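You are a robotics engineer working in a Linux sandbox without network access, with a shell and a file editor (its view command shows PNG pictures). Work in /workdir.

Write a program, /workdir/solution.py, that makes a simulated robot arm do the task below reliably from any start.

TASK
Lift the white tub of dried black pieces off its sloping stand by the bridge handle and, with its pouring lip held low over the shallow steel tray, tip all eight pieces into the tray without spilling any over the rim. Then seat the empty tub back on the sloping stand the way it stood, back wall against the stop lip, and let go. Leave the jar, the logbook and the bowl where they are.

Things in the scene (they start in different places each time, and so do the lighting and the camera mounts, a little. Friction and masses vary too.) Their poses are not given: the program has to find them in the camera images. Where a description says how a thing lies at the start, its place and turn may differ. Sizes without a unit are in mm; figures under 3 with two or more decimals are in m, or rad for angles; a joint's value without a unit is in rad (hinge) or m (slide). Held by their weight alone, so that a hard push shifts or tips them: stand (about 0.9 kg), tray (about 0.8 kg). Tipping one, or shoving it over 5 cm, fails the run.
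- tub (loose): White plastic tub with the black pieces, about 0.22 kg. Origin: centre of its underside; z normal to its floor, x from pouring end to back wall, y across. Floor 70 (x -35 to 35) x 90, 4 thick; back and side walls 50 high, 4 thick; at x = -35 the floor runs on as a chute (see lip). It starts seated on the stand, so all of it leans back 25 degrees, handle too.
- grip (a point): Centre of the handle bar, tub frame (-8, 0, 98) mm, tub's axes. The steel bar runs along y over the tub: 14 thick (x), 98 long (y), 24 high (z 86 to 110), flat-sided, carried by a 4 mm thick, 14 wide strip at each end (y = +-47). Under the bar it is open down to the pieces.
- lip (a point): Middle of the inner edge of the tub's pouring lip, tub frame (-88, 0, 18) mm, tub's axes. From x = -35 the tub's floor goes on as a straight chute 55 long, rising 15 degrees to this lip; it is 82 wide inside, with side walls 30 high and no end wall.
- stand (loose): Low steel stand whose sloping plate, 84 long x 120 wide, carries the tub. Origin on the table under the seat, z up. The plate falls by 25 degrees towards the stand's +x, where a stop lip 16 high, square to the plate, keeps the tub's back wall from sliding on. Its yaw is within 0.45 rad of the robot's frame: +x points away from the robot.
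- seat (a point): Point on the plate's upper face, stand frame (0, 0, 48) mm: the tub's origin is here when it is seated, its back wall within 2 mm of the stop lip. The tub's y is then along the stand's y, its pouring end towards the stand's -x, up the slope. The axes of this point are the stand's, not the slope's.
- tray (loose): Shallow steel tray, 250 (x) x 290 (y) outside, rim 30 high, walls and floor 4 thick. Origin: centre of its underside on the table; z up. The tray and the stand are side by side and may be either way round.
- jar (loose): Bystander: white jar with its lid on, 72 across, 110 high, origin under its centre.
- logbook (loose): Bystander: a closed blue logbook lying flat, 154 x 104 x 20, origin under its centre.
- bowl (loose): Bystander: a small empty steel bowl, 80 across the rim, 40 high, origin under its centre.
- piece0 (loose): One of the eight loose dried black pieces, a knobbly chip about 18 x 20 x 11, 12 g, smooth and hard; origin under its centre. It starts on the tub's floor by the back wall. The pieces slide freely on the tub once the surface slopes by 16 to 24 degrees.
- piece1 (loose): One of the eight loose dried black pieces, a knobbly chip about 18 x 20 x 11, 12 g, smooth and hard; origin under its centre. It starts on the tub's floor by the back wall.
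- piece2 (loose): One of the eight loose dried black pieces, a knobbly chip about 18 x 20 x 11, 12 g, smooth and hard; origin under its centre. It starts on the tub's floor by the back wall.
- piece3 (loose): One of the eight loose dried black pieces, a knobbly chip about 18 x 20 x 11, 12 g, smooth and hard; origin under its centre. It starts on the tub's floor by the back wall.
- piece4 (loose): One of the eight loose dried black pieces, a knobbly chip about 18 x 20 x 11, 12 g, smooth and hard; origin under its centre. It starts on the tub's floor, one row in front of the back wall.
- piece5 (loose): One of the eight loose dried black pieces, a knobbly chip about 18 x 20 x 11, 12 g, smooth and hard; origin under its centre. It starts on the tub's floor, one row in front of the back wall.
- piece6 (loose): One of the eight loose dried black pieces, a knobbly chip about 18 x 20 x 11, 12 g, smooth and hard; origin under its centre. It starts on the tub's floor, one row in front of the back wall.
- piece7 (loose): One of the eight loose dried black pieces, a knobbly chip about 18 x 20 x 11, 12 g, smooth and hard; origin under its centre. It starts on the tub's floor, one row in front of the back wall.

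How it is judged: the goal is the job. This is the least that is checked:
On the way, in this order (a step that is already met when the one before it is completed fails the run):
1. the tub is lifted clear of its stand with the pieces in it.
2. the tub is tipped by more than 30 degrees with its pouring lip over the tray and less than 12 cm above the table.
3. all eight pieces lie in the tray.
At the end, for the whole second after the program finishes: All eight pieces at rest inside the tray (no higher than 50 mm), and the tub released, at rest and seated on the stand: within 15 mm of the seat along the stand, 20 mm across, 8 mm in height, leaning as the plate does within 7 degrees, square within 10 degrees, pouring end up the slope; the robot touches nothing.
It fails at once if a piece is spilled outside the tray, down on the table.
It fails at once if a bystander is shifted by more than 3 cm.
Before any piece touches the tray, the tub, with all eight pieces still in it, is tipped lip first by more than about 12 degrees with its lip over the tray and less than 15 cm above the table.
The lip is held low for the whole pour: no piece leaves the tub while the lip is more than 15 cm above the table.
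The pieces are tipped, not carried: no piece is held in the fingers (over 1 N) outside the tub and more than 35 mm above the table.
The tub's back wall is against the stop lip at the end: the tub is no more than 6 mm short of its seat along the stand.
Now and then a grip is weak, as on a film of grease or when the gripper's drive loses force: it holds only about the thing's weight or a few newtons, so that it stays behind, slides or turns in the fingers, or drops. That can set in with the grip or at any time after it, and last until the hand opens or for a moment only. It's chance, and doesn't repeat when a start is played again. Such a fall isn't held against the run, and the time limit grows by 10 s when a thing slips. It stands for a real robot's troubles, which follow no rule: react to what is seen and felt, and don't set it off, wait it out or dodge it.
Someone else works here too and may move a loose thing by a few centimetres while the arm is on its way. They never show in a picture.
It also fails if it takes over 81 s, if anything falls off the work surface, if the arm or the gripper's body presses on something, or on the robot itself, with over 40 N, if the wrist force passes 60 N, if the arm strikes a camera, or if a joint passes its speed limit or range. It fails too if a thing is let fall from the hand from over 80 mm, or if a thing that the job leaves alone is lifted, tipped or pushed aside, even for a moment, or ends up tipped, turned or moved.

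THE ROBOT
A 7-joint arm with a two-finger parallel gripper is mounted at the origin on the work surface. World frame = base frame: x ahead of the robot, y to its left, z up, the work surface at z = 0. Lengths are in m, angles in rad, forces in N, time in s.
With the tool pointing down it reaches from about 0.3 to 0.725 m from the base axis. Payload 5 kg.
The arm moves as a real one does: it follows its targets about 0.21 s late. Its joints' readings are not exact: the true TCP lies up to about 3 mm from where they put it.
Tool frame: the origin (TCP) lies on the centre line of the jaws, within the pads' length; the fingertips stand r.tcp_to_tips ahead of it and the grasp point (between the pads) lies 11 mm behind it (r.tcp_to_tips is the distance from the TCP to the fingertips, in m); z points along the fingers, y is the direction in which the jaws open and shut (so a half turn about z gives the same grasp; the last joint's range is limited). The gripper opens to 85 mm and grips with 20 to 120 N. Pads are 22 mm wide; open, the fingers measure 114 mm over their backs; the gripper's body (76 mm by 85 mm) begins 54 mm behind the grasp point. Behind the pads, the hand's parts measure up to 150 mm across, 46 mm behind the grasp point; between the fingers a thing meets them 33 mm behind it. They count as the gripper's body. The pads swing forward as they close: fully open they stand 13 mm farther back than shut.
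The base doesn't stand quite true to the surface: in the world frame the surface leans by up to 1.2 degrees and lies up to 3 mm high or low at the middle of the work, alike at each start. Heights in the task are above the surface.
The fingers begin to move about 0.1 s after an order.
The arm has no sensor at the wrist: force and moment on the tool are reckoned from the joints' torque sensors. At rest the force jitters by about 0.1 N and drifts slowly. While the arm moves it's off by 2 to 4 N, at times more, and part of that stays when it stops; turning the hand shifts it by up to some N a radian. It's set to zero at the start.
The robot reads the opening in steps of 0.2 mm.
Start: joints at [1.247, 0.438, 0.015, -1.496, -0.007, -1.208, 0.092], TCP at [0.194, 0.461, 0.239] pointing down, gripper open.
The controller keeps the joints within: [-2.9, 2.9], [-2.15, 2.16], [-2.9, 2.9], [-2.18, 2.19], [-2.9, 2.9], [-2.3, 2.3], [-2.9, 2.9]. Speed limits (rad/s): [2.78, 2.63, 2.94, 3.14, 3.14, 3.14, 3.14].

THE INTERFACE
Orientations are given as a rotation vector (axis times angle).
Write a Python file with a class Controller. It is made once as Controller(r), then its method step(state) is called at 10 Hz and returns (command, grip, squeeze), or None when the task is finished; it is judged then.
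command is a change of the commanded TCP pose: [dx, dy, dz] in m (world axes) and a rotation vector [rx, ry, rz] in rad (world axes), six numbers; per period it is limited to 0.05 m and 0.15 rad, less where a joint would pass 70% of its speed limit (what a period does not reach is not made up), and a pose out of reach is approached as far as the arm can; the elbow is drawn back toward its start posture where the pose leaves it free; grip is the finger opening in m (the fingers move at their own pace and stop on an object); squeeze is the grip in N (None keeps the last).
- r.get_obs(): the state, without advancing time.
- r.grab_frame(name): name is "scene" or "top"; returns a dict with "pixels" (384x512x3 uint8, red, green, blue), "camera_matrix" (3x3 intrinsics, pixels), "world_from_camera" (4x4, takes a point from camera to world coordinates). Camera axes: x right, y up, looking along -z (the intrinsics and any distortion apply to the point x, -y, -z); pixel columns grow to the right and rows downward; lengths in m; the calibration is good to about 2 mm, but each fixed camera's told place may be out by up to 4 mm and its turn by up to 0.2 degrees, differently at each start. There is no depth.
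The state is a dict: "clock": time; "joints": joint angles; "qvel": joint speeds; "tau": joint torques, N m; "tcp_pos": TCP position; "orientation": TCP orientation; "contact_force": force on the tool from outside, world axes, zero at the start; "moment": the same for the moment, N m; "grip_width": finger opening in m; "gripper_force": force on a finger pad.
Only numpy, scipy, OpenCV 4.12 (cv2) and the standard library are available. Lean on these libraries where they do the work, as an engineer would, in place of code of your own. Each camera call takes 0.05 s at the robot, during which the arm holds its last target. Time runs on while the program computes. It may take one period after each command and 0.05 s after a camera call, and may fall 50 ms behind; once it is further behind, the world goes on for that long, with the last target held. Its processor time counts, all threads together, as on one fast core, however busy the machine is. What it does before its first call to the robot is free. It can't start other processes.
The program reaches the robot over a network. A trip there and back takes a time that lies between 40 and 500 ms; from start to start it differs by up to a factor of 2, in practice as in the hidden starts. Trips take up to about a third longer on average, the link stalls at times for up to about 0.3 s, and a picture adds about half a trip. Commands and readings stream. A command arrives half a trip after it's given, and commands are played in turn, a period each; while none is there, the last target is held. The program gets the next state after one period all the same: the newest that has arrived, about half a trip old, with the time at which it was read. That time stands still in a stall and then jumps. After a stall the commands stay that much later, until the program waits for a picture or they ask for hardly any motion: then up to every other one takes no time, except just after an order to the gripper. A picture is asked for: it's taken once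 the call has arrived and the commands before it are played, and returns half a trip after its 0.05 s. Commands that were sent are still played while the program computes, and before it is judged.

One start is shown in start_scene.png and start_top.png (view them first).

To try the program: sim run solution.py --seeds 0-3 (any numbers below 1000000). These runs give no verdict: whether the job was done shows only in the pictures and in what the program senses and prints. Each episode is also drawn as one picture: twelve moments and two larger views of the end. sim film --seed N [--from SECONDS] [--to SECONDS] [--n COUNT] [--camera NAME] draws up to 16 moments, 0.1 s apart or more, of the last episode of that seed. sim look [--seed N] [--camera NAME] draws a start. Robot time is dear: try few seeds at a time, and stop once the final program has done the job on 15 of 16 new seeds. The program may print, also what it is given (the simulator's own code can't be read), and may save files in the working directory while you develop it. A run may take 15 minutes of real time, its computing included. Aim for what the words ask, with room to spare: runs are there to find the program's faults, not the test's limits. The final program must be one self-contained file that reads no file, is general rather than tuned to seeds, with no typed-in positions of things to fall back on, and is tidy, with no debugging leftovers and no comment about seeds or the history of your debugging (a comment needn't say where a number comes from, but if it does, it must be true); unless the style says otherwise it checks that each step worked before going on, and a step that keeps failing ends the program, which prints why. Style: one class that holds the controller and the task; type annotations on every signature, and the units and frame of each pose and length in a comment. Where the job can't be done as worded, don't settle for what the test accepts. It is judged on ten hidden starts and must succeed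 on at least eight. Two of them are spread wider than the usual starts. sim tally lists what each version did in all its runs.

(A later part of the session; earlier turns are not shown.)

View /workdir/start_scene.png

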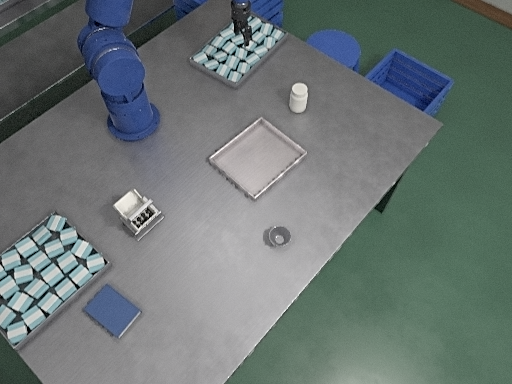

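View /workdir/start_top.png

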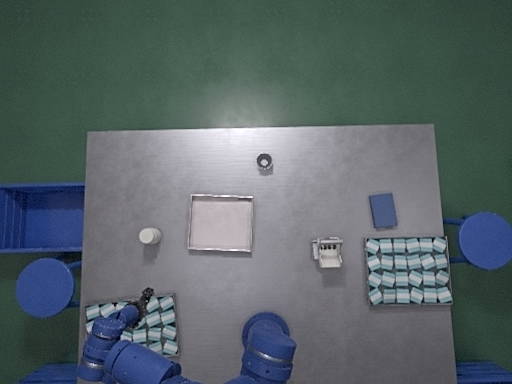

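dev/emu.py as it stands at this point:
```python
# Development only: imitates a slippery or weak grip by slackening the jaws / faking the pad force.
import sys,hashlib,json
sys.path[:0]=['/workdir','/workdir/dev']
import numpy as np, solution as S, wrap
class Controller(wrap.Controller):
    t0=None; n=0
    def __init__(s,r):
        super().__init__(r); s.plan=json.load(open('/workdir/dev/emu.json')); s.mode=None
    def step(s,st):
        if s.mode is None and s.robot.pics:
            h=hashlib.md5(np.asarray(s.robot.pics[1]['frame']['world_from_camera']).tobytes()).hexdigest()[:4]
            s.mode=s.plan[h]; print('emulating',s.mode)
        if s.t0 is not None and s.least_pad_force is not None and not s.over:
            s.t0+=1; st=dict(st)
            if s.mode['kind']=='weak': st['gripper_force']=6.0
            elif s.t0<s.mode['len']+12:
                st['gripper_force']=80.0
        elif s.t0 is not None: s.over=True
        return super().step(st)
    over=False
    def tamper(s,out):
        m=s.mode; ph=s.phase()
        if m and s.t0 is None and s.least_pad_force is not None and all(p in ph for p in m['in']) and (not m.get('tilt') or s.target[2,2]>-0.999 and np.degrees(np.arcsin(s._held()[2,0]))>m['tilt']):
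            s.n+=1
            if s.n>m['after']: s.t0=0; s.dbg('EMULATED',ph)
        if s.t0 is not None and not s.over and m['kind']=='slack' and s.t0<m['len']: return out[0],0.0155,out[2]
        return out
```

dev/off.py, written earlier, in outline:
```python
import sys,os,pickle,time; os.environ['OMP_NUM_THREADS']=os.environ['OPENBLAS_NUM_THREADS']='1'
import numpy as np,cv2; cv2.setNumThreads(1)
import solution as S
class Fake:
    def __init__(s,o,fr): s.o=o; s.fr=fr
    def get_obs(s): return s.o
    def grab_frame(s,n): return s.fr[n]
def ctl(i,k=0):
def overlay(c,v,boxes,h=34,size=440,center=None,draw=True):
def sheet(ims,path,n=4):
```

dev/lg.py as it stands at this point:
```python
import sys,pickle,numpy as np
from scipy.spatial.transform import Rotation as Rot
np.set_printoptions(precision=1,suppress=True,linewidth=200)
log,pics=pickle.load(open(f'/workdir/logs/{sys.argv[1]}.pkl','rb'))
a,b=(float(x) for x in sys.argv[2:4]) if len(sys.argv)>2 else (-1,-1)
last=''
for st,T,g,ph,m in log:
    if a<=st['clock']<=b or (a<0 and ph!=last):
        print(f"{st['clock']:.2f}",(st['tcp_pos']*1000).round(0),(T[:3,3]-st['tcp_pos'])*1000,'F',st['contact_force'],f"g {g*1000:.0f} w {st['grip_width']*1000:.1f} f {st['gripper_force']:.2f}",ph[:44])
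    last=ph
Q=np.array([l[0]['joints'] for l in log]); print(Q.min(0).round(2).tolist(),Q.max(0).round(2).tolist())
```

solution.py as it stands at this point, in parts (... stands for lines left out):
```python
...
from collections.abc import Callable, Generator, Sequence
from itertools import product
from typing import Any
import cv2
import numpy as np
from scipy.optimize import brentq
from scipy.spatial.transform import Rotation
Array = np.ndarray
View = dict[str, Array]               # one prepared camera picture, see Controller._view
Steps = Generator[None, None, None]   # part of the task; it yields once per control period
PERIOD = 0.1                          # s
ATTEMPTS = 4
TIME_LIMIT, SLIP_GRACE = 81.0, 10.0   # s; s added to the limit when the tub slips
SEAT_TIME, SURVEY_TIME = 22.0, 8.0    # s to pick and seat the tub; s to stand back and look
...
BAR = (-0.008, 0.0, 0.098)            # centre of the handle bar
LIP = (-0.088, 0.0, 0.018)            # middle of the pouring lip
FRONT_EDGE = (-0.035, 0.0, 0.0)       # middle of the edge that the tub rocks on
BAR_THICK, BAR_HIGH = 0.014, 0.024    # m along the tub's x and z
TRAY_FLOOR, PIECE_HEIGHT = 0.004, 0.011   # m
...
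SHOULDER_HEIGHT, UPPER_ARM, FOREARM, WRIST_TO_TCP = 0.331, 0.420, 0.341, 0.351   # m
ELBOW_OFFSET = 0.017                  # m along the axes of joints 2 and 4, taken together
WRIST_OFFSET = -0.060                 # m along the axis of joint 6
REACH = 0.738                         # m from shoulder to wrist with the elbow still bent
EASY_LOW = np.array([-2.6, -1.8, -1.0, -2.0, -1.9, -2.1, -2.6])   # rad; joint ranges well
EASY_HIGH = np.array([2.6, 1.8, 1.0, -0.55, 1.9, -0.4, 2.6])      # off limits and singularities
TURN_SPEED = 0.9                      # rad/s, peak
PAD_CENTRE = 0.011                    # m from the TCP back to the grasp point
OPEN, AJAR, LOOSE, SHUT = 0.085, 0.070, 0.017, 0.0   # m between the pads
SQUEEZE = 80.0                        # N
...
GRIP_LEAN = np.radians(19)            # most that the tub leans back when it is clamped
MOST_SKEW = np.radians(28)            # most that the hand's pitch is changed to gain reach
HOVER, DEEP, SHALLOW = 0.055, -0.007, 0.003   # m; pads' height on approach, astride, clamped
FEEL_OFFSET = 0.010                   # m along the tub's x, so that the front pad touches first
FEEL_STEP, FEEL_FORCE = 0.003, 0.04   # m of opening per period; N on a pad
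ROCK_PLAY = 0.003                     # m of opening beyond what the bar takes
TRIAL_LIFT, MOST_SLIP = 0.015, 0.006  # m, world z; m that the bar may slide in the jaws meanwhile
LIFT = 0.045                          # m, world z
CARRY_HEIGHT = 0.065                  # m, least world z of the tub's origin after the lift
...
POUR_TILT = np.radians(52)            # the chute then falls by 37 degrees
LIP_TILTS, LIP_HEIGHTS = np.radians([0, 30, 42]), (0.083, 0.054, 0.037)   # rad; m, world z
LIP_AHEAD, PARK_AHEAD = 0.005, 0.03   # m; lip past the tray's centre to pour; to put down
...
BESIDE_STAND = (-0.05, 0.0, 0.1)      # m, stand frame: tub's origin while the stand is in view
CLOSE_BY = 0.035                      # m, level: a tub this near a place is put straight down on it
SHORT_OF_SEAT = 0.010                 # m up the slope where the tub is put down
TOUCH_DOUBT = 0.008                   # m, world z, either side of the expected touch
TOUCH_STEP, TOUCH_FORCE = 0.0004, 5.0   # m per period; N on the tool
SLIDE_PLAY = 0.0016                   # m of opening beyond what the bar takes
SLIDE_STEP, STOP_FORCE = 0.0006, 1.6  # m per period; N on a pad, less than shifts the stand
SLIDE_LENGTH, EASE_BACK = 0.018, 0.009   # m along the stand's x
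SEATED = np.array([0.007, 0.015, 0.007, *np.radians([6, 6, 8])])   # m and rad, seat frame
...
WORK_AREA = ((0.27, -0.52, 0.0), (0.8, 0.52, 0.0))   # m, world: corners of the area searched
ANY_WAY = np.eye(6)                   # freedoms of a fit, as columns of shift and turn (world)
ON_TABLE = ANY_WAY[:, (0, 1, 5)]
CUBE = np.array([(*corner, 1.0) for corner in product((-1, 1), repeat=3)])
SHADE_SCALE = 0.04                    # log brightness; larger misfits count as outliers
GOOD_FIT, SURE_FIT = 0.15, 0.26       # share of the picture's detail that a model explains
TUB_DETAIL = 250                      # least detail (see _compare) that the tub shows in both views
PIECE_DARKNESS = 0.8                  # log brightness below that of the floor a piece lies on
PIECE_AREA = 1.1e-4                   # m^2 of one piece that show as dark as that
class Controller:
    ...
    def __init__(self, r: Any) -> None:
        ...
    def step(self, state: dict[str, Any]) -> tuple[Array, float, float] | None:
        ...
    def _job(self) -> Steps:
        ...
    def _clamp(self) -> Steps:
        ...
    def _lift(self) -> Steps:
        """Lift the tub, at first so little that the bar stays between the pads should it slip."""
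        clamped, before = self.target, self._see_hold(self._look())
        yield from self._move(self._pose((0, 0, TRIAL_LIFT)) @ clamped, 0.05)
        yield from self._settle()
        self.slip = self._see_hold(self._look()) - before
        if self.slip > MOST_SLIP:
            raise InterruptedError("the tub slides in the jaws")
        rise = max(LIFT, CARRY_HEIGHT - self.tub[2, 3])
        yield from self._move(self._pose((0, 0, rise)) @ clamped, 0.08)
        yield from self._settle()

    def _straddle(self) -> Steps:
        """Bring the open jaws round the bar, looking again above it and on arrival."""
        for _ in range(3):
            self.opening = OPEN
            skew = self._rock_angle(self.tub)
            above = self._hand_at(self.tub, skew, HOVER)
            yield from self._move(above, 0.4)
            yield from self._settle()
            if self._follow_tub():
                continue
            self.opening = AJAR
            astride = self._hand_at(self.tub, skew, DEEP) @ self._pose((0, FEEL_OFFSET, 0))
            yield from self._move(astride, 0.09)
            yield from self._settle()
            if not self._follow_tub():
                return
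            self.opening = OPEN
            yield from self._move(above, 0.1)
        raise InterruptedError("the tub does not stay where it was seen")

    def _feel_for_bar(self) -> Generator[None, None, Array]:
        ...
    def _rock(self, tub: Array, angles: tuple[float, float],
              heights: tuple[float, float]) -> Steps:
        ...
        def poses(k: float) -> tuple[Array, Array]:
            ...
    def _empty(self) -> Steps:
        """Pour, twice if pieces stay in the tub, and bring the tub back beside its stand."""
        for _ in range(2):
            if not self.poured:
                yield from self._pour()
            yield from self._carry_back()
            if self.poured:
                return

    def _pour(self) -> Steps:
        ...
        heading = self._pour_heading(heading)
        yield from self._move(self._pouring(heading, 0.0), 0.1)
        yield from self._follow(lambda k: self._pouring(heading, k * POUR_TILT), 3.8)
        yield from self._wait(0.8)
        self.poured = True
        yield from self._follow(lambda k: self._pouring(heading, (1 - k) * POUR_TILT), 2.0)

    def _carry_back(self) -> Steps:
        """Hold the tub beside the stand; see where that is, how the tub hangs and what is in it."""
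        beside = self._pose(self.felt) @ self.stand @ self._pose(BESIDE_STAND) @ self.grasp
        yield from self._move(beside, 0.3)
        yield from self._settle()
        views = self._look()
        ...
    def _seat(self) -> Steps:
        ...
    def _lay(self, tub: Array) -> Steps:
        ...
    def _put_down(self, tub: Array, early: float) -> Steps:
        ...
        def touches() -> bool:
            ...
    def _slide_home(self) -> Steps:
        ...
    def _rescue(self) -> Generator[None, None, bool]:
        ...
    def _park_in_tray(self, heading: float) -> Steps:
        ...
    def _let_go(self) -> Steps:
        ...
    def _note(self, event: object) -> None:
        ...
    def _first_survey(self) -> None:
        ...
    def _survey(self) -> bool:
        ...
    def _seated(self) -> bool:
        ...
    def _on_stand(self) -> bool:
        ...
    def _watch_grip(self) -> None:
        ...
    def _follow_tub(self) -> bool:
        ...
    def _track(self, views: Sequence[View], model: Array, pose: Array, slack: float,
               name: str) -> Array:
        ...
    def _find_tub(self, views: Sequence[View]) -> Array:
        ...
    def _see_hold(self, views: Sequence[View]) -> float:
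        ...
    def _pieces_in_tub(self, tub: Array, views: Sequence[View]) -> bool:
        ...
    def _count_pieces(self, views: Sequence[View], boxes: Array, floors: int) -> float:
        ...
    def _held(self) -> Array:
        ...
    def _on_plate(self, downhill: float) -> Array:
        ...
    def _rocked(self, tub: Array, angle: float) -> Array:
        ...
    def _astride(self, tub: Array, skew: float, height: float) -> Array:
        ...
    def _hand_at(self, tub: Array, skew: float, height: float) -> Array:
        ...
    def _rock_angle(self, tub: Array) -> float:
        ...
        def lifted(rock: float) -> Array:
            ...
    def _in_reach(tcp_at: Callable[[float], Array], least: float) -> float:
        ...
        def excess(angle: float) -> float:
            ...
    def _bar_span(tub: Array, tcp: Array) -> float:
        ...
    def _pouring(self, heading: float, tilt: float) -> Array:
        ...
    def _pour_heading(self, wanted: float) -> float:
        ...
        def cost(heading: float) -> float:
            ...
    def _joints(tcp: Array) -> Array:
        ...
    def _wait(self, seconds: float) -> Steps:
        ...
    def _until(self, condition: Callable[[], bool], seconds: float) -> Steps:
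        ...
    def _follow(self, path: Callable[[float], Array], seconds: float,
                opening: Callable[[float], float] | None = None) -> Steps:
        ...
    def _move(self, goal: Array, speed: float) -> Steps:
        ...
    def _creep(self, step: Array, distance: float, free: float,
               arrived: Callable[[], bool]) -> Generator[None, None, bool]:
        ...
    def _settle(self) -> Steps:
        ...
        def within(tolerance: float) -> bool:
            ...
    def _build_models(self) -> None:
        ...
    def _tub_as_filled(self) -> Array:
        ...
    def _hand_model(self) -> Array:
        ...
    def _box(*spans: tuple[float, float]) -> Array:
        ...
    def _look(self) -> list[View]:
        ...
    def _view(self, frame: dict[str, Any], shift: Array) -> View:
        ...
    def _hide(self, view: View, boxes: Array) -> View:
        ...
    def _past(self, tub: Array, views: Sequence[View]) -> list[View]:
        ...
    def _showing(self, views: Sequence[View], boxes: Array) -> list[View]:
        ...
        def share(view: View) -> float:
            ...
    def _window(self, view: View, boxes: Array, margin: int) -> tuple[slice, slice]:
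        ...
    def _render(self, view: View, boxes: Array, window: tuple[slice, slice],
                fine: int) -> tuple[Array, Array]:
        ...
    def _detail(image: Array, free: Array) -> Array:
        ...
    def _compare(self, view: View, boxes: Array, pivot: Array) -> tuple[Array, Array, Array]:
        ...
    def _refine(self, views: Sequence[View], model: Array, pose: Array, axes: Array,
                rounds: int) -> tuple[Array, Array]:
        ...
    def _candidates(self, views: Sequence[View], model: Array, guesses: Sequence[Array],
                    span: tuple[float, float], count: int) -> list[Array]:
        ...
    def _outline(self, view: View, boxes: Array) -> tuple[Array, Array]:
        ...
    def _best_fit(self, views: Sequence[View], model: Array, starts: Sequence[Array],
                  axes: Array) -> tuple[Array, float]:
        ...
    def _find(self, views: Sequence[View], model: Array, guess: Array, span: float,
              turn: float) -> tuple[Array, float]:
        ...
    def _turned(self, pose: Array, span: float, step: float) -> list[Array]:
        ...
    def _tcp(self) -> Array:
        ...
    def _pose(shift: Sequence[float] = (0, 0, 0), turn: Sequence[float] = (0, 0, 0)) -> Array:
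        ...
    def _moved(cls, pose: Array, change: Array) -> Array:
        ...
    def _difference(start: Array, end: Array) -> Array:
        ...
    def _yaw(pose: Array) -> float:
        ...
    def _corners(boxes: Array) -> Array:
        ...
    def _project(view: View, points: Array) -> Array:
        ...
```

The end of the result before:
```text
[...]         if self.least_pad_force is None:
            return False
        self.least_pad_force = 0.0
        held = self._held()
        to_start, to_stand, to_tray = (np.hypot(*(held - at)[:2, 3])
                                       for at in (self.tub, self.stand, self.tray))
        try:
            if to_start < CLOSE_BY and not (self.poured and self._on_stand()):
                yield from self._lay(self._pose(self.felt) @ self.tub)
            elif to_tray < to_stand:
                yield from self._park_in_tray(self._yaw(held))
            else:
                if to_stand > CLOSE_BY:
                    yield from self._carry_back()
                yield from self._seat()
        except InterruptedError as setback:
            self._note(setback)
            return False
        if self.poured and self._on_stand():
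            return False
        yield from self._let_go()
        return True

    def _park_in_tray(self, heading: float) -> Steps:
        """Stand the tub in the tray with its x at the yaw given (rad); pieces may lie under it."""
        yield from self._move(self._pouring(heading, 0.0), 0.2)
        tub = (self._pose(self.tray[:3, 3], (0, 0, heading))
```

```bash
cd /workdir && sed -i 's/self.slip = self._see_hold(self._look()) - before/self.slip = max(self._see_hold(self._look()) - before, 0.0)/' solution.py && cat > dev/emu.json <<'E'
{"a661":{"kind":"slack","in":["_lift"],"after":0,"len":200},
 "0512":{"kind":"slack","in":["_pour"],"after":0,"tilt":36,"len":8},
 "655e":{"kind":"weak","in":["_pour"],"after":0,"tilt":20,"len":5},
 "0a53":{"kind":"slack","in":["_carry_back"],"after":12,"len":5}}
E
sim run dev/emu.py --seeds 3,4,10,11 2>&1 | tail -90
```

```text
seed 3: ran (71.59 s, 3.82 s of it while the program computed)
  peaks (forces smoothed over 0.04 s; joint_speed as a share of its limit): {'wrist_N': 8.42, 'joint_speed': 0.44}; upsets: ['tray was moved 25 mm at 3.0 s']
  printed:
    emulating {'kind': 'slack', 'in': ['_pour'], 'after': 0, 'tilt': 36, 'len': 8}
    11.4 s: the grip has gone weak.
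    28.0 s: the tray has moved by 19 mm.
       . 31.8 EMULATED _empty:234/_pour:248/_follow:629
    32.9 s: the tub has slipped out of the jaws.
       . 35.7 tub[0, 0, 0]q0.41 tub[0, 1, 0]q0.39 lean19 slip1.2q0.40 touch2.5 tub[-2, 0, 0]q0.42 tub[-1, 1, 0]q0.40 lean19 slip0.5q0.42 slip-0.2q0.43 tray[-4, 18, 0]q0.44 | find_tub [0.57, 0.31, 0.26, 0.28]
       . 35.7 off seat [113.8 362.1   2.3   7.8 -24.  -35.1] z 0.002 tilt 0
    35.7 s: the tub is not seated.
       . 69.3 tray[-9, 3, 0]q0.31 stand[0, 0, 0]q0.57 tub[4, 5, -2]q0.36 tub[1, -2, -4]q0.27 lean0 slip-0.7q0.24 slip-0.4q0.24 stand[0, 0, 0]q0.60 slip-1.4q0.29 touch-7.1 | find_tub [0.12, 0.42, 0.42]
       . 69.3 off seat [ 2.1  3.6  1.  -0.1  0.   0.2] z 0.048 tilt 25
       . 69.3 counts [0.0, 0.0, 0.0, 8.9]
    69.3 s: done: the pieces are in the tray and the empty tub is seated.
    log 0512_1 felt [ 0.4  0.  -0.1]
seed 4: ran (36.05 s, 2.73 s of it while the program computed)
  peaks (forces smoothed over 0.04 s; joint_speed as a share of its limit): {'wrist_N': 14.23, 'joint_speed': 0.36}
  printed:
    emulating {'kind': 'weak', 'in': ['_pour'], 'after': 0, 'tilt': 20, 'len': 5}
       . 18.7 EMULATED _empty:234/_pour:248/_follow:629
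    18.8 s: the grip has gone weak.
    32.0 s: the tub has moved by 12 mm.
    34.3 s: the tub has moved by 82 mm.
    Giving up: the tub or its stand is out of reach.
    log 655e_1 felt [ 2.5 -1.  -0.9]
seed 10: ran (62.43 s, 3.12 s of it while the program computed)
  peaks (forces smoothed over 0.04 s; joint_speed as a share of its limit): {'wrist_N': 14.81, 'joint_speed': 0.38}
  printed:
    emulating {'kind': 'slack', 'in': ['_lift'], 'after': 0, 'len': 200}
       . 10.9 EMULATED _lift:173/_move:636/_follow:629
    12.2 s: the tub slides in the jaws.
    20.6 s: the tub has moved by 10 mm.
       . 59.8 tub[0, -1, -1]q0.41 tub[1, -2, -3]q0.44 lean6 slip0.8q0.32 slip16.1q0.32 touch0.6 tub[-10, 3, 3]q0.19 tub[0, 0, 0]q0.19 tub[-2, 1, 1]q0.21 lean7 slip4.5q0.29 slip1.9q0.32 tray[-1, 5, 0]q0.35 stand[-2, 0, -2]q0.45 slip0.2q0.39 touch1.6 | find_tub [0.14, 0.33, 0.35]
       . 59.8 off seat [-1.6  4.4 -0.8  1.2  0.  -2.5] z 0.048 tilt 25
       . 59.8 counts [0.0, 0.0, 5.9]
    59.8 s: done: the pieces are in the tray and the empty tub is seated.
    log a661_5 felt [-3.2  1.1  0.3]
seed 11: ran (60.89 s, 4.51 s of it while the program computed)
  peaks (forces smoothed over 0.04 s; joint_speed as a share of its limit): {'wrist_N': 11.64, 'joint_speed': 0.38}
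  printed:
    emulating {'kind': 'slack', 'in': ['_carry_back'], 'after': 12, 'len': 5}
       . 25.1 EMULATED _empty:235/_carry_back:256/_move:636/_follow:629
    25.9 s: the tub has slipped out of the jaws.
       . 28.7 tub[0, 2, 0]q0.25 tub[-1, 3, 1]q0.29 lean19 slip5.2q0.43 slip8.8q0.38 tray[4, 11, 0]q0.22 | find_tub [0.29, 0.18, 0.16, 0.23]
       . 28.7 off seat [  34.3 -159.3  -21.5   -1.5  -38.7  -26.4] z 0.014 tilt 16
    28.7 s: the tub is not seated.
       . 58.2 tray[4, 11, 0]q0.19 stand[0, 0, 0]q0.29 tub[0, -1, 1]q0.23 tub[0, -1, 2]q0.23 lean-15 slip6.2q0.23 slip6.0q0.22 stand[8, -2, -4]q0.27 slip6.5q0.36 touch5.7 | find_tub [0.07, 0.36, 0.33]
       . 58.2 off seat [ 1.1 -0.3  0.5  0.9  0.  -1.9] z 0.048 tilt 25
       . 58.2 counts [0.0, 0.0, 0.0, 15.8]
    58.2 s: done: the pieces are in the tray and the empty tub is seated.
    log 0a53_1 felt [ 2.8 -1.2 -1. ]
seed 3 drawn, picture: /workdir/pics/film_35_3.png
seed 4 drawn, picture: /workdir/pics/film_35_4.png
seed 10 drawn, picture: /workdir/pics/film_35_10.png
seed 11 drawn, picture: /workdir/pics/film_35_11.png
4 run
```

```bash
cd /workdir && cat > dev/t16.py <<'E'
from off import *
ims=[]
for ph,c in looks(sys.argv[1]):
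    if 'follow_tub' not in ph or c._on_stand(): continue
    v=c._look(); m=c._tub_as_filled()
    for name,vv in (('plain',v),('rim hidden',[c._hide(x,c.tray@c.tray_model[1:]) for x in v])):
        vs=c._showing(vv,c.tub@m)
        p,q=c._find(vs,m,c.tub,0.06,0.3)
        print(ph,name,len(vs),(c._difference(c.tub,p)*1000).round(),round(q,2))
    ims+=[overlay(c,x,c.tub@m,h=40,size=320,draw=d) for x in v for d in (0,1)]
sheet(ims,'/workdir/pics/t16.png',4)
E
cd dev; python t16.py 655e_1; python lg.py 655e_1 | sed -n 22,60p
```

View /workdir/pics/t16.png

View /workdir/pics/film_35_3.png

```text
_clamp/_straddle/_follow_tub plain 1 [ 4. -4.  0.  0.  0. 20.] 0.22
_clamp/_straddle/_follow_tub rim hidden 1 [ 4. -4.  0.  0.  0. 20.] 0.22
_clamp/_straddle/_follow_tub plain 1 [  9.  -8.   0.   0.   0. -26.] 0.25
_clamp/_straddle/_follow_tub rim hidden 1 [  9.  -8.   0.   0.   0. -26.] 0.25
_clamp/_straddle/_follow_tub plain 1 [  53.  -63.    0.    0.    0. -266.] 0.2
_clamp/_straddle/_follow_tub rim hidden 1 [-5.  4.  0.  0.  0. 45.] 0.22
28.65 [ 649. -253.   90.] [ 0.1 -0.1  3.5] F [0.6 1.9 0.9] g 85 w 42.1 f 0.00 _rescue:339/_let_go:357/_move:636/_follow:62
29.36 [ 649. -255.  127.] [-0.2  1.7 19.1] F [0.9 2.8 0.5] g 85 w 85.0 f 0.00 _clamp:57/_clamp:155/_straddle:188/_move:636
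29.75 [ 649. -253.  145.] [-3.  -0.2  1.6] F [ 0.6  2.4 -1.9] g 85 w 85.0 f 0.00 _clamp:57/_clamp:155/_straddle:189/_settle:6
30.15 [ 647. -252.  148.] [-1.2 -1.  -2.3] F [ 1.1  4.  -0.4] g 70 w 85.0 f 0.00 _clamp:57/_clamp:155/_straddle:194/_move:636
31.67 [ 647. -260.   95.] [  0.2  -2.7 -10.2] F [ 1.9  2.5 -0.2] g 70 w 70.0 f 0.00 _clamp:57/_clamp:155/_straddle:195/_settle:6
31.97 [ 647. -262.   86.] [-0.1 -0.4  0.2] F [1.1 2.4 1.3] g 85 w 70.0 f 0.00 _clamp:57/_clamp:155/_straddle:199/_move:636
33.36 [ 646. -257.  136.] [ 1.5  2.8 11.2] F [ 1.5  3.9 -0.8] g 85 w 85.0 f 0.00 _clamp:57/_clamp:155/_straddle:188/_move:636
33.76 [ 650. -254.  152.] [ 4.5 -7.8 -5.3] F [1.7 3.7 0.1] g 85 w 85.0 f 0.00 _clamp:57/_clamp:155/_straddle:189/_settle:6
34.27 [ 655. -260.  147.] [-0. -1.  0.] F [1.2 3.7 0.1] g 85 w 85.0 f 0.00 
[-0.42, 0.43, -0.15, -1.53, -0.4, -1.68, -0.87] [1.25, 1.02, 0.31, -0.66, 0.14, -1.02, 0.09]
```

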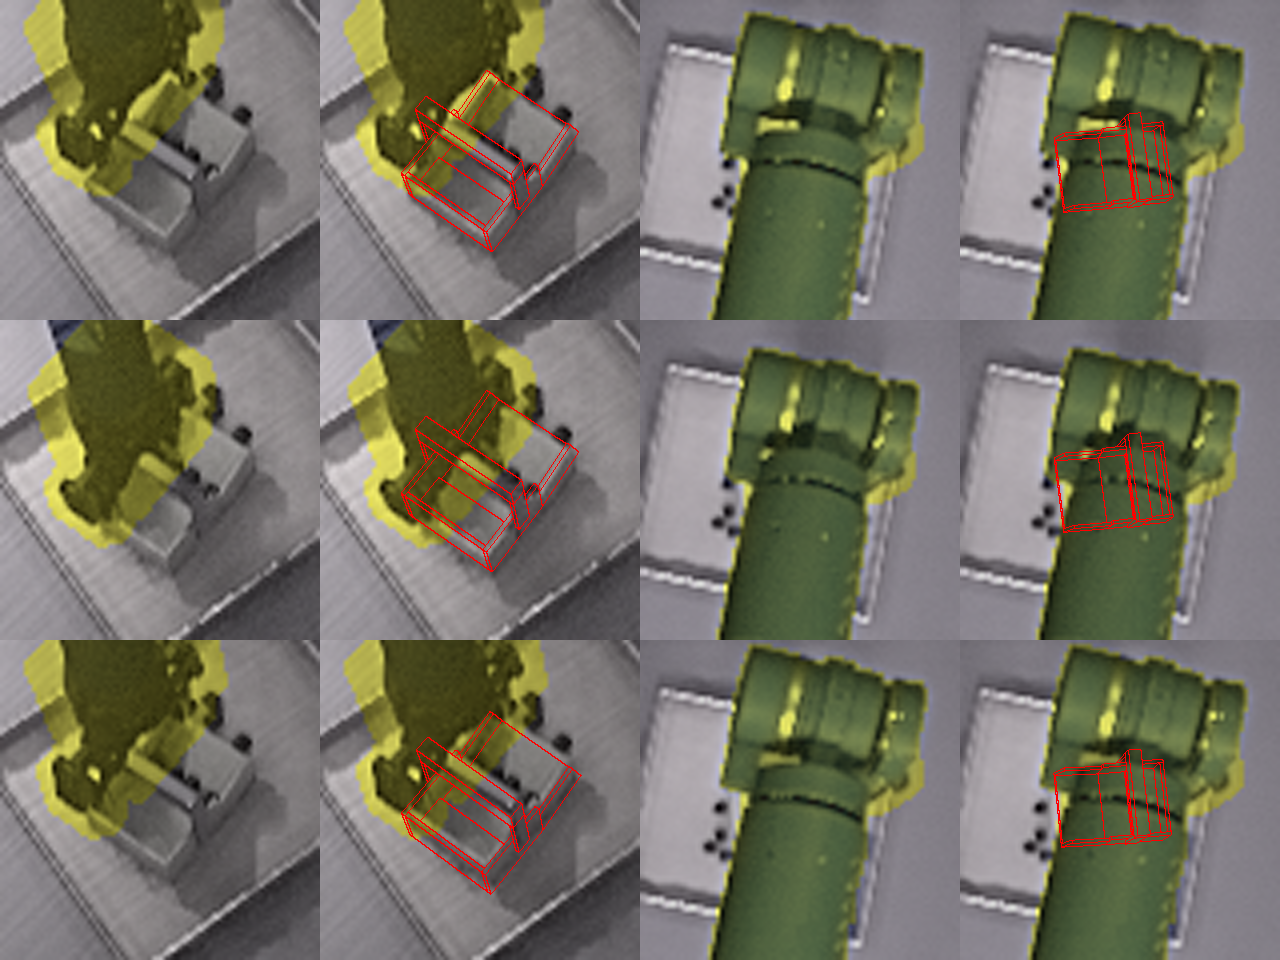

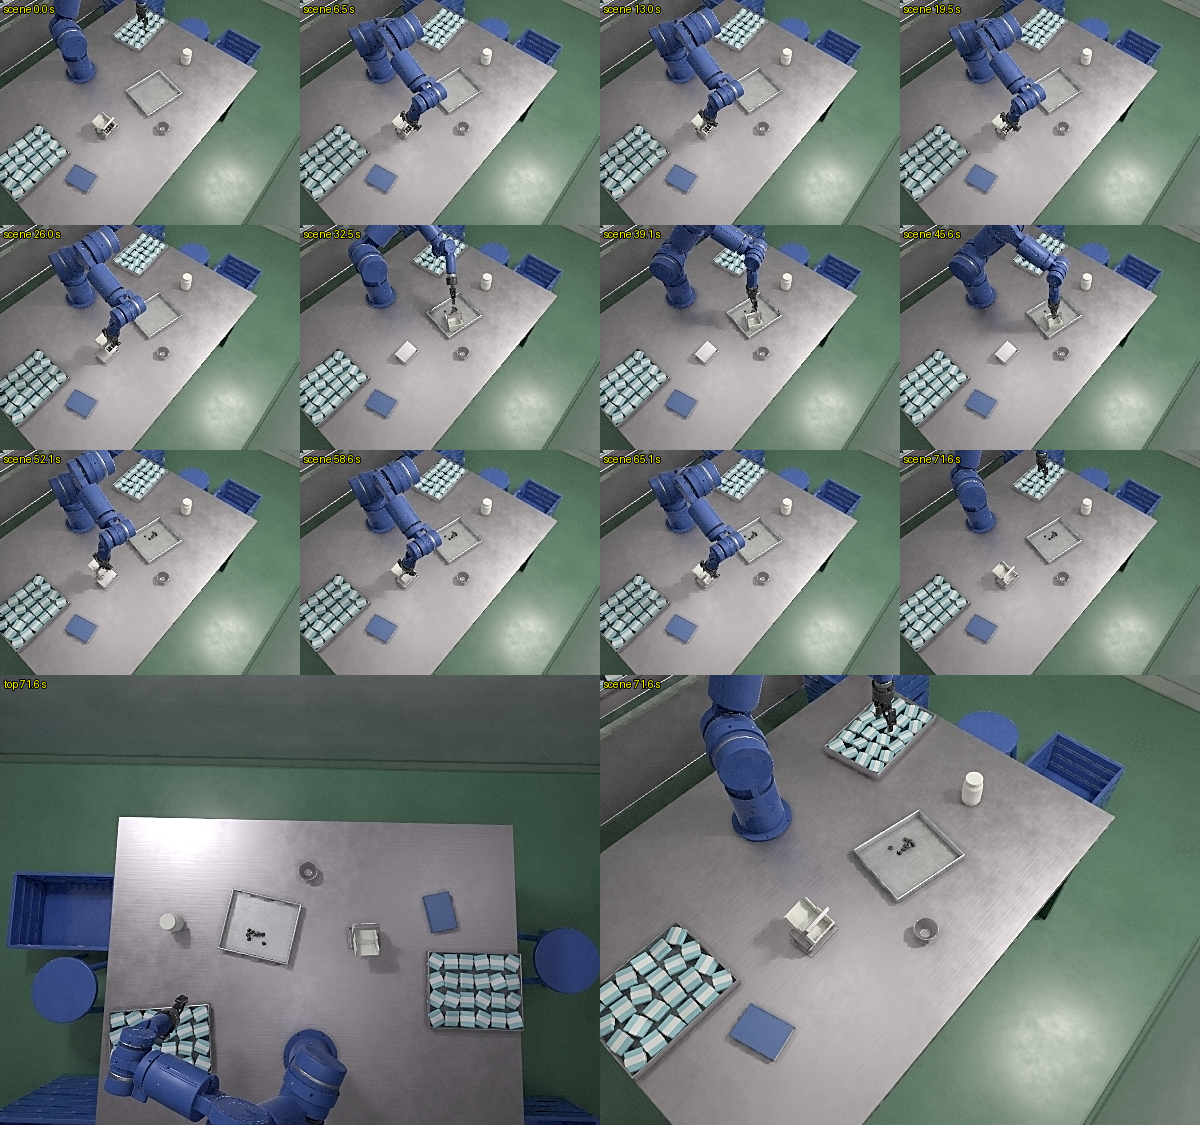

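```bash
cd /workdir && python dev/lg.py a661_5 8.5 19.5 | cut -c1-150
```

```text
8.59 [691. 158. 120.] [-7.6  2.5  2.6] F [-2.   1.   3.4] g 40 w 40.1 f 0.67 _clamp:57/_clamp:162/_move:636/_follow:629
8.69 [690. 158. 119.] [-10.1   3.6   3.1] F [-2.2  1.2  1.1] g 40 w 39.9 f 0.41 _clamp:57/_clamp:162/_move:636/_follow:629
8.79 [688. 158. 120.] [-8.9  4.3  2.5] F [-2.7 -0.4 -1.2] g 40 w 39.9 f 0.36 _clamp:57/_clamp:162/_move:636/_follow:629
8.89 [685. 160. 121.] [-6.9  2.4  1.7] F [-0.6 -1.2  0.5] g 40 w 39.9 f 0.00 _clamp:57/_clamp:163/_rock:227/_follow:629
8.99 [683. 163. 122.] [-4.8 -0.7  1.4] F [-0.3 -0.3 -0.1] g 39 w 39.9 f 0.00 _clamp:57/_clamp:163/_rock:227/_follow:629
9.09 [681. 162. 124.] [-4.   0.6  1.5] F [-0.3 -1.7 -0.6] g 38 w 39.9 f 0.00 _clamp:57/_clamp:163/_rock:227/_follow:629
9.19 [680. 161. 124.] [-4.6  2.2  2.8] F [-1.1 -1.3 -0.5] g 37 w 39.8 f 0.00 _clamp:57/_clamp:163/_rock:227/_follow:629
9.29 [679. 162. 124.] [-5.7  2.4  5.3] F [-1.  -0.6 -2.2] g 35 w 39.1 f 0.00 _clamp:57/_clamp:163/_rock:227/_follow:629
9.39 [678. 162. 124.] [-7.3  2.7  7.8] F [ 0.1 -0.9 -2.1] g 33 w 38.1 f 0.00 _clamp:57/_clamp:163/_rock:227/_follow:629
9.49 [678. 163. 125.] [-9.5  3.   9.5] F [-0.1 -0.3 -1.8] g 31 w 36.6 f 0.00 _clamp:57/_clamp:163/_rock:227/_follow:629
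9.59 [678. 163. 127.] [-12.    3.3  10.2] F [-0.4  0.1 -1.6] g 29 w 35.0 f 0.00 _clamp:57/_clamp:163/_rock:227/_follow:629
9.69 [675. 163. 130.] [-11.8   4.6  10.2] F [-1.2 -0.4  0.8] g 26 w 33.0 f 0.00 _clamp:57/_clamp:163/_rock:227/_follow:629
9.78 [673. 163. 132.] [-12.1   5.6  10.2] F [-0.1 -0.7 -1.1] g 24 w 30.7 f 0.49 _clamp:57/_clamp:163/_rock:227/_follow:629
9.89 [670. 164. 135.] [-11.7   4.6   9.8] F [-0.9 -1.  -0.2] g 22 w 28.5 f 0.62 _clamp:57/_clamp:163/_rock:227/_follow:629
9.99 [668. 166. 137.] [-10.8   3.4   9.3] F [-0.4 -1.7  0. ] g 20 w 26.4 f 0.61 _clamp:57/_clamp:163/_rock:227/_follow:629
10.09 [664. 168. 139.] [-9.1  2.5  8.1] F [-0.6 -1.1 -0.5] g 19 w 24.3 f 0.69 _clamp:57/_clamp:163/_rock:227/_follow:629
10.19 [661. 169. 142.] [-6.8  1.5  6.4] F [ 0.4 -1.7  0.2] g 18 w 22.3 f 0.76 _clamp:57/_clamp:163/_rock:227/_follow:629
10.29 [657. 169. 145.] [-4.6  1.5  4.6] F [-0.2  0.5 -0.1] g 17 w 20.5 f 0.38 _clamp:57/_clamp:163/_rock:227/_follow:629
10.38 [657. 169. 146.] [-3.9  2.2  3.3] F [-0.5  1.1 -0.4] g 17 w 19.0 f 0.47 _clamp:57/_clamp:163/_rock:227/_follow:629
10.49 [655. 169. 148.] [-2.5  2.   1.8] F [-0.4 -0.  -1.7] g 17 w 18.0 f 0.46 _clamp:57/_clamp:164/_settle:664/_until:617
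10.59 [654. 170. 149.] [-1.4  0.9  0.6] F [ 0.2 -0.6 -1.8] g 0 w 17.2 f 0.52 _clamp:57/_clamp:167/_until:617
10.69 [653. 171. 150.] [-0.6 -0.1 -0.1] F [-0.5 -1.3 -1.4] g 0 w 17.0 f 0.50 _clamp:57/_clamp:167/_until:617
10.79 [653. 171. 150.] [-0.2 -0.3 -0.3] F [ 0.7 -1.3  0.5] g 0 w 17.0 f 0.51 _clamp:57/_clamp:167/_until:617
10.89 [653. 171. 150.] [-0.4 -0.2  0.8] F [ 2.  -1.4  8.3] g 0 w 12.7 f 80.06 _lift:173/_move:636/_follow:629
11.49 [653. 171. 150.] [-0.4 -0.4  4.6] F [-0.5 -2.8  5. ] g 0 w 12.7 f 80.00 _lift:173/_move:636/_follow:629
11.60 [653. 171. 150.] [-0.4 -0.4  9.2] F [-0.2 -2.7  4.9] g 0 w 12.7 f 80.00 _lift:173/_move:636/_follow:629
11.70 [653. 171. 150.] [-0.2 -0.4 13.2] F [ 0.1 -0.4  0.1] g 0 w 15.5 f 80.00 _lift:173/_move:636/_follow:629
11.80 [653. 171. 150.] [-0.3 -0.4 14.3] F [-1.  -0.5 -2. ] g 0 w 15.5 f 80.00 _lift:173/_move:636/_follow:629
11.90 [652. 171. 152.] [ 0.6  0.1 12.3] F [-0.9 -0.1 -1.6] g 0 w 15.5 f 80.00 _lift:174/_settle:664/_until:617
12.00 [652. 170. 157.] [0.6 0.7 7.3] F [ 1.3 -0.5 -0.8] g 0 w 15.5 f 80.00 _lift:174/_settle:664/_until:617
12.10 [653. 170. 162.] [-0.4  1.2  2.6] F [ 1.  -1.1 -0.2] g 0 w 15.5 f 80.00 _lift:174/_settle:664/_until:617
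12.20 [653. 170. 164.] [-0.3  0.5  0.5] F [-0.3 -1.4 -0.8] g 0 w 15.5 f 80.00 _rescue:327/_lay:276/_put_down:55/_put_down:
12.76 [653. 172. 165.] [-0.  -0.8 -0.9] F [ 0.4 -1.6 -0.5] g 0 w 15.5 f 80.00 _rescue:327/_lay:276/_put_down:55/_put_down:
12.86 [653. 172. 165.] [-0.  -0.8 -1.3] F [ 0.4 -1.7 -0.6] g 0 w 15.5 f 80.00 _rescue:327/_lay:276/_put_down:55/_put_down:
12.95 [653. 172. 165.] [-0.  -0.8 -1.7] F [ 0.4 -1.6 -0.5] g 0 w 15.5 f 80.00 _rescue:327/_lay:276/_put_down:55/_put_down:
13.05 [653. 172. 165.] [-0.  -0.8 -2.1] F [ 0.3 -1.8 -0.6] g 0 w 15.5 f 80.00 _rescue:327/_lay:276/_put_down:55/_put_down:
13.16 [653. 172. 165.] [-0.  -0.8 -2.5] F [ 0.3 -1.6 -0.5] g 0 w 15.5 f 80.00 _rescue:327/_lay:276/_put_down:55/_put_down:
13.25 [653. 172. 165.] [-0.  -0.8 -2.9] F [ 0.3 -1.6 -0.6] g 0 w 15.5 f 80.00 _rescue:327/_lay:276/_put_down:55/_put_down:
13.36 [653. 172. 165.] [-0.  -0.8 -3.3] F [ 0.3 -1.7 -0.6] g 0 w 15.5 f 80.00 _rescue:327/_lay:276/_put_down:55/_put_down:
13.46 [653. 172. 165.] [-0.  -0.8 -3.7] F [ 0.3 -1.6 -0.6] g 0 w 15.5 f 80.00 _rescue:327/_lay:276/_put_down:55/_put_down:
13.56 [653. 172. 165.] [-0.  -0.8 -4.1] F [ 0.3 -1.6 -0.6] g 0 w 15.5 f 80.00 _rescue:327/_lay:276/_put_down:55/_put_down:
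13.66 [653. 172. 165.] [-0.2 -0.9 -4.3] F [ 1.2 -3.2  2.3] g 0 w 15.5 f 80.00 _rescue:327/_lay:276/_put_down:55/_put_down:
13.76 [653. 172. 164.] [-0.4 -1.2 -3.9] F [ 1.4 -1.3  2. ] g 0 w 15.5 f 80.00 _rescue:327/_lay:276/_put_down:55/_put_down:
13.86 [653. 172. 163.] [-0.2 -1.4 -3.6] F [ 1.4 -2.   1.8] g 0 w 15.5 f 80.00 _rescue:327/_lay:276/_put_down:55/_put_down:
13.96 [653. 172. 163.] [-0.2 -1.5 -3.6] F [ 2.1 -2.2  2.2] g 0 w 15.5 f 80.00 _rescue:327/_lay:276/_put_down:55/_put_down:
14.06 [653. 173. 163.] [-0.3 -1.6 -3.6] F [ 1.6 -1.8  2.2] g 0 w 15.5 f 80.00 _rescue:327/_lay:276/_put_down:55/_put_down:
14.16 [653. 173. 162.] [-0.3 -1.7 -3.7] F [ 1.8 -1.2  1.4] g 0 w 15.5 f 80.00 _rescue:327/_lay:276/_put_down:55/_put_down:
14.26 [653. 172. 162.] [-0.5 -1.4 -3.8] F [1.6 0.3 0.7] g 0 w 15.5 f 80.00 _rescue:327/_lay:276/_put_down:55/_put_down:
14.36 [653. 172. 162.] [-0.7 -1.1 -3.9] F [0.6 1.2 0.9] g 0 w 15.5 f 80.00 _rescue:327/_lay:276/_put_down:55/_put_down:
14.45 [653. 172. 161.] [-0.7 -1.  -4. ] F [0.3 0.  0.8] g 0 w 15.5 f 80.00 _rescue:327/_lay:276/_put_down:55/_put_down:
14.56 [653. 172. 161.] [-0.7 -1.1 -4.2] F [ 0.4 -0.5  1.4] g 0 w 15.5 f 80.00 _rescue:327/_lay:276/_put_down:55/_put_down:
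14.66 [653. 172. 161.] [-0.7 -1.2 -4. ] F [ 0.7 -0.2  1.4] g 0 w 15.5 f 80.00 _rescue:327/_lay:276/_put_down:55/_put_down:
14.76 [653. 172. 159.] [-0.5 -1.  -3. ] F [0.2 1.3 1.3] g 0 w 15.5 f 80.00 _rescue:327/_lay:276/_put_down:55/_put_down:
14.86 [653. 171. 158.] [-0.4 -0.1 -2.3] F [1.8 0.3 0.1] g 0 w 15.5 f 80.00 _rescue:327/_lay:276/_put_down:55/_put_down:
14.96 [653. 171. 157.] [-0.4  0.3 -2.2] F [1.  0.6 0.9] g 0 w 15.5 f 80.00 _rescue:327/_lay:276/_put_down:55/_put_down:
15.06 [653. 171. 157.] [-0.4  0.3 -2.3] F [ 0.8 -0.6  0.5] g 0 w 15.5 f 80.00 _rescue:327/_lay:276/_put_down:55/_put_down:
15.16 [653. 171. 157.] [-0.2  0.  -2.3] F [ 1.7 -0.5  0.8] g 0 w 15.5 f 80.00 _rescue:327/_lay:276/_put_down:55/_put_down:
15.26 [653. 171. 156.] [-0.3 -0.1 -2.3] F [ 1.1 -0.4  1.3] g 0 w 15.5 f 80.00 _rescue:327/_lay:276/_put_down:55/_put_down:
15.36 [653. 171. 156.] [-0.2 -0.2 -2.3] F [ 1.1 -0.5  1.5] g 0 w 15.5 f 80.00 _rescue:327/_lay:276/_put_down:55/_put_down:
15.46 [653. 171. 156.] [-0.2 -0.2 -2.2] F [ 1.4 -0.7  0.5] g 0 w 15.5 f 80.00 _rescue:327/_lay:276/_put_down:55/_put_down:
15.56 [653. 171. 155.] [-0.2 -0.2 -2.2] F [ 1.  -1.4  1.3] g 0 w 15.5 f 80.00 _rescue:327/_lay:276/_put_down:55/_put_down:
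15.66 [653. 171. 155.] [-0.2 -0.2 -2.2] F [ 1.5 -0.8  0.8] g 0 w 15.5 f 80.00 _rescue:327/_lay:276/_put_down:55/_put_down:
15.76 [653. 171. 154.] [-0.2 -0.2 -2.2] F [ 1.7 -1.   1.3] g 0 w 15.5 f 80.00 _rescue:327/_lay:276/_put_down:55/_put_down:
15.86 [653. 171. 154.] [-0.2 -0.2 -2.2] F [ 1.5 -1.8  0.6] g 0 w 15.5 f 80.00 _rescue:327/_lay:276/_put_down:55/_put_down:
15.96 [653. 171. 153.] [-0.2 -0.2 -2.2] F [ 1.1 -2.   1.1] g 0 w 15.5 f 80.00 _rescue:327/_lay:276/_put_down:55/_put_down:
16.06 [653. 171. 153.] [-0.2 -0.2 -2.2] F [ 0.9 -1.4  1.4] g 0 w 15.5 f 80.00 _rescue:327/_lay:276/_put_down:55/_put_down:
16.16 [653. 171. 153.] [-0.2 -0.2 -2.2] F [ 0.4 -1.3  1.1] g 0 w 15.5 f 80.00 _rescue:327/_lay:276/_put_down:55/_put_down:
16.26 [653. 171. 152.] [-0.2 -0.2 -2.2] F [ 0.7 -1.4  1.1] g 0 w 15.5 f 80.00 _rescue:327/_lay:276/_put_down:55/_put_down:
16.35 [653. 171. 152.] [-0.2 -0.1 -2.2] F [ 1.4 -1.2  1.1] g 0 w 15.5 f 80.00 _rescue:327/_lay:276/_put_down:55/_put_down:
16.46 [653. 171. 151.] [-0.2 -0.2 -2.2] F [ 1.9 -0.6  1.3] g 0 w 15.5 f 80.00 _rescue:327/_lay:276/_put_down:55/_put_down:
16.56 [653. 171. 151.] [-0.3 -0.1 -2.3] F [ 1.6 -0.7  2.5] g 0 w 15.5 f 80.00 _rescue:327/_lay:276/_put_down:55/_put_down:
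16.65 [653. 171. 151.] [-0.4 -0.1 -2.4] F [ 2.8 -1.5  3.9] g 0 w 15.5 f 80.00 _rescue:327/_lay:276/_put_down:55/_put_down:
16.76 [653. 171. 151.] [-0.4 -0.  -2.4] F [ 1.9 -0.5  5.9] g 0 w 15.5 f 80.00 _rescue:327/_lay:276/_put_down:55/_put_down:
16.86 [653. 171. 150.] [-0.4 -0.  -2.5] F [ 2.2 -1.3  9.1] g 0 w 15.5 f 80.00 _rescue:327/_lay:276/_put_down:55/_put_down:
16.96 [653. 171. 150.] [ 0.3 -0.1 -0.1] F [ 2.4 -1.2 11.9] g 17 w 15.5 f 80.00 _rescue:327/_lay:278/_rock:227/_follow:629
17.06 [653. 171. 150.] [ 1.  -0.3 -0.1] F [ 1.7 -0.7 14.1] g 17 w 15.5 f 8.93 _rescue:327/_lay:278/_rock:227/_follow:629
17.16 [654. 171. 150.] [ 2.2 -0.7 -0.3] F [ 1.5 -1.6 15.8] g 18 w 15.5 f 9.16 _rescue:327/_lay:278/_rock:227/_follow:629
17.26 [654. 171. 150.] [ 3.9 -1.3 -0.7] F [ 1.6 -1.3 15.4] g 18 w 15.5 f 9.10 _rescue:327/_lay:278/_rock:227/_follow:629
17.36 [653. 171. 149.] [ 6.3 -2.  -0.7] F [ 0.8 -0.9  1.7] g 19 w 17.3 f 1.01 _rescue:327/_lay:278/_rock:227/_follow:629
17.46 [653. 171. 148.] [ 8.7 -2.8  0. ] F [-0.7 -1.5 -1.2] g 19 w 17.7 f 0.20 _rescue:327/_lay:278/_rock:227/_follow:629
17.56 [655. 170. 148.] [ 9.6 -3.4 -1. ] F [-1.3 -0.4 -1.2] g 20 w 18.1 f 0.44 _rescue:327/_lay:278/_rock:227/_follow:629
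17.66 [657. 169. 149.] [ 9.9 -2.5 -2.8] F [-0.5 -0.7  0.7] g 21 w 18.6 f 0.16 _rescue:327/_lay:278/_rock:227/_follow:629
17.76 [660. 168. 149.] [10.3 -3.2 -3.8] F [-0.7 -0.6 -1.1] g 22 w 19.3 f 0.02 _rescue:327/_lay:278/_rock:227/_follow:629
17.86 [662. 169. 148.] [10.6 -4.1 -4.3] F [-1.4  1.  -0.8] g 22 w 20.0 f 0.00 _rescue:327/_lay:278/_rock:227/_follow:629
17.96 [665. 168. 147.] [10.1 -4.2 -4.4] F [-1.9 -1.2  0.9] g 23 w 20.8 f 0.00 _rescue:327/_lay:278/_rock:227/_follow:629
18.06 [667. 167. 146.] [ 9.6 -3.8 -4.1] F [-1.4 -0.  -0.4] g 24 w 21.6 f 0.00 _rescue:327/_lay:278/_rock:227/_follow:629
18.16 [668. 165. 145.] [10.  -2.8 -4.2] F [-1.3 -0.7 -0.7] g 24 w 22.4 f 0.00 _rescue:327/_lay:278/_rock:227/_follow:629
18.26 [669. 164. 145.] [10.2 -2.  -4.5] F [-1.7  0.3  0.2] g 24 w 23.1 f 0.30 _rescue:327/_lay:278/_rock:227/_follow:629
18.36 [673. 164. 144.] [ 7.4 -2.3 -4. ] F [-0.4 -0.4  1.8] g 25 w 23.6 f 0.15 _rescue:327/_lay:278/_rock:227/_follow:629
18.46 [675. 164. 143.] [ 5.1 -2.4 -3.1] F [-1.5  0.7  0.2] g 25 w 24.1 f 0.12 _rescue:327/_lay:278/_rock:227/_follow:629
18.56 [677. 164. 142.] [ 3.3 -2.3 -1.9] F [-1.9 -1.7 -0.8] g 85 w 24.4 f 0.11 _rescue:339/_let_go:355
18.66 [678. 164. 141.] [ 1.8 -2.2 -1.1] F [-2.2 -0.   0. ] g 85 w 24.6 f 0.09 _rescue:339/_let_go:355
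18.76 [679. 163. 140.] [ 0.8 -0.9 -0.7] F [-1.4 -0.7 -0.7] g 85 w 24.6 f 0.06 _rescue:339/_let_go:355
18.86 [680. 161. 140.] [ 0.1  0.3 -0.7] F [-1.6 -0.4  0.3] g 85 w 34.2 f 0.00 _rescue:339/_let_go:355
18.96 [680. 161. 140.] [-0.2  0.6  2.1] F [-2.5 -0.2  0.1] g 85 w 49.0 f 0.00 _rescue:339/_let_go:357/_move:636/_follow:62
19.06 [680. 161. 140.] [-0.1  0.6  9.7] F [-2.5 -0.2  0.5] g 85 w 63.7 f 0.00 _rescue:339/_let_go:357/_move:636/_follow:62
19.15 [681. 161. 140.] [ 0.2  0.5 20.7] F [-2.3 -0.2  0.1] g 85 w 76.4 f 0.00 _rescue:339/_let_go:357/_move:636/_follow:62
19.26 [681. 161. 140.] [ 0.5  0.4 32.9] F [-2.4 -0.3  0.4] g 85 w 85.0 f 0.00 _rescue:339/_let_go:357/_move:636/_follow:62
19.36 [680. 162. 140.] [ 1.  -0.4 44. ] F [-2.2  0.1  0.3] g 85 w 85.0 f 0.00 _rescue:339/_let_go:357/_move:636/_follow:62
19.46 [681. 162. 144.] [ 0.5 -0.9 47.9] F [-1.  -0.8 -1.4] g 85 w 85.0 f 0.00 _rescue:339/_let_go:357/_move:636/_follow:62
[-0.49, 0.4, -0.75, -1.73, -0.56, -1.67, -0.93] [1.25, 1.12, 0.44, -0.56, 0.02, -0.48, 0.5]
```

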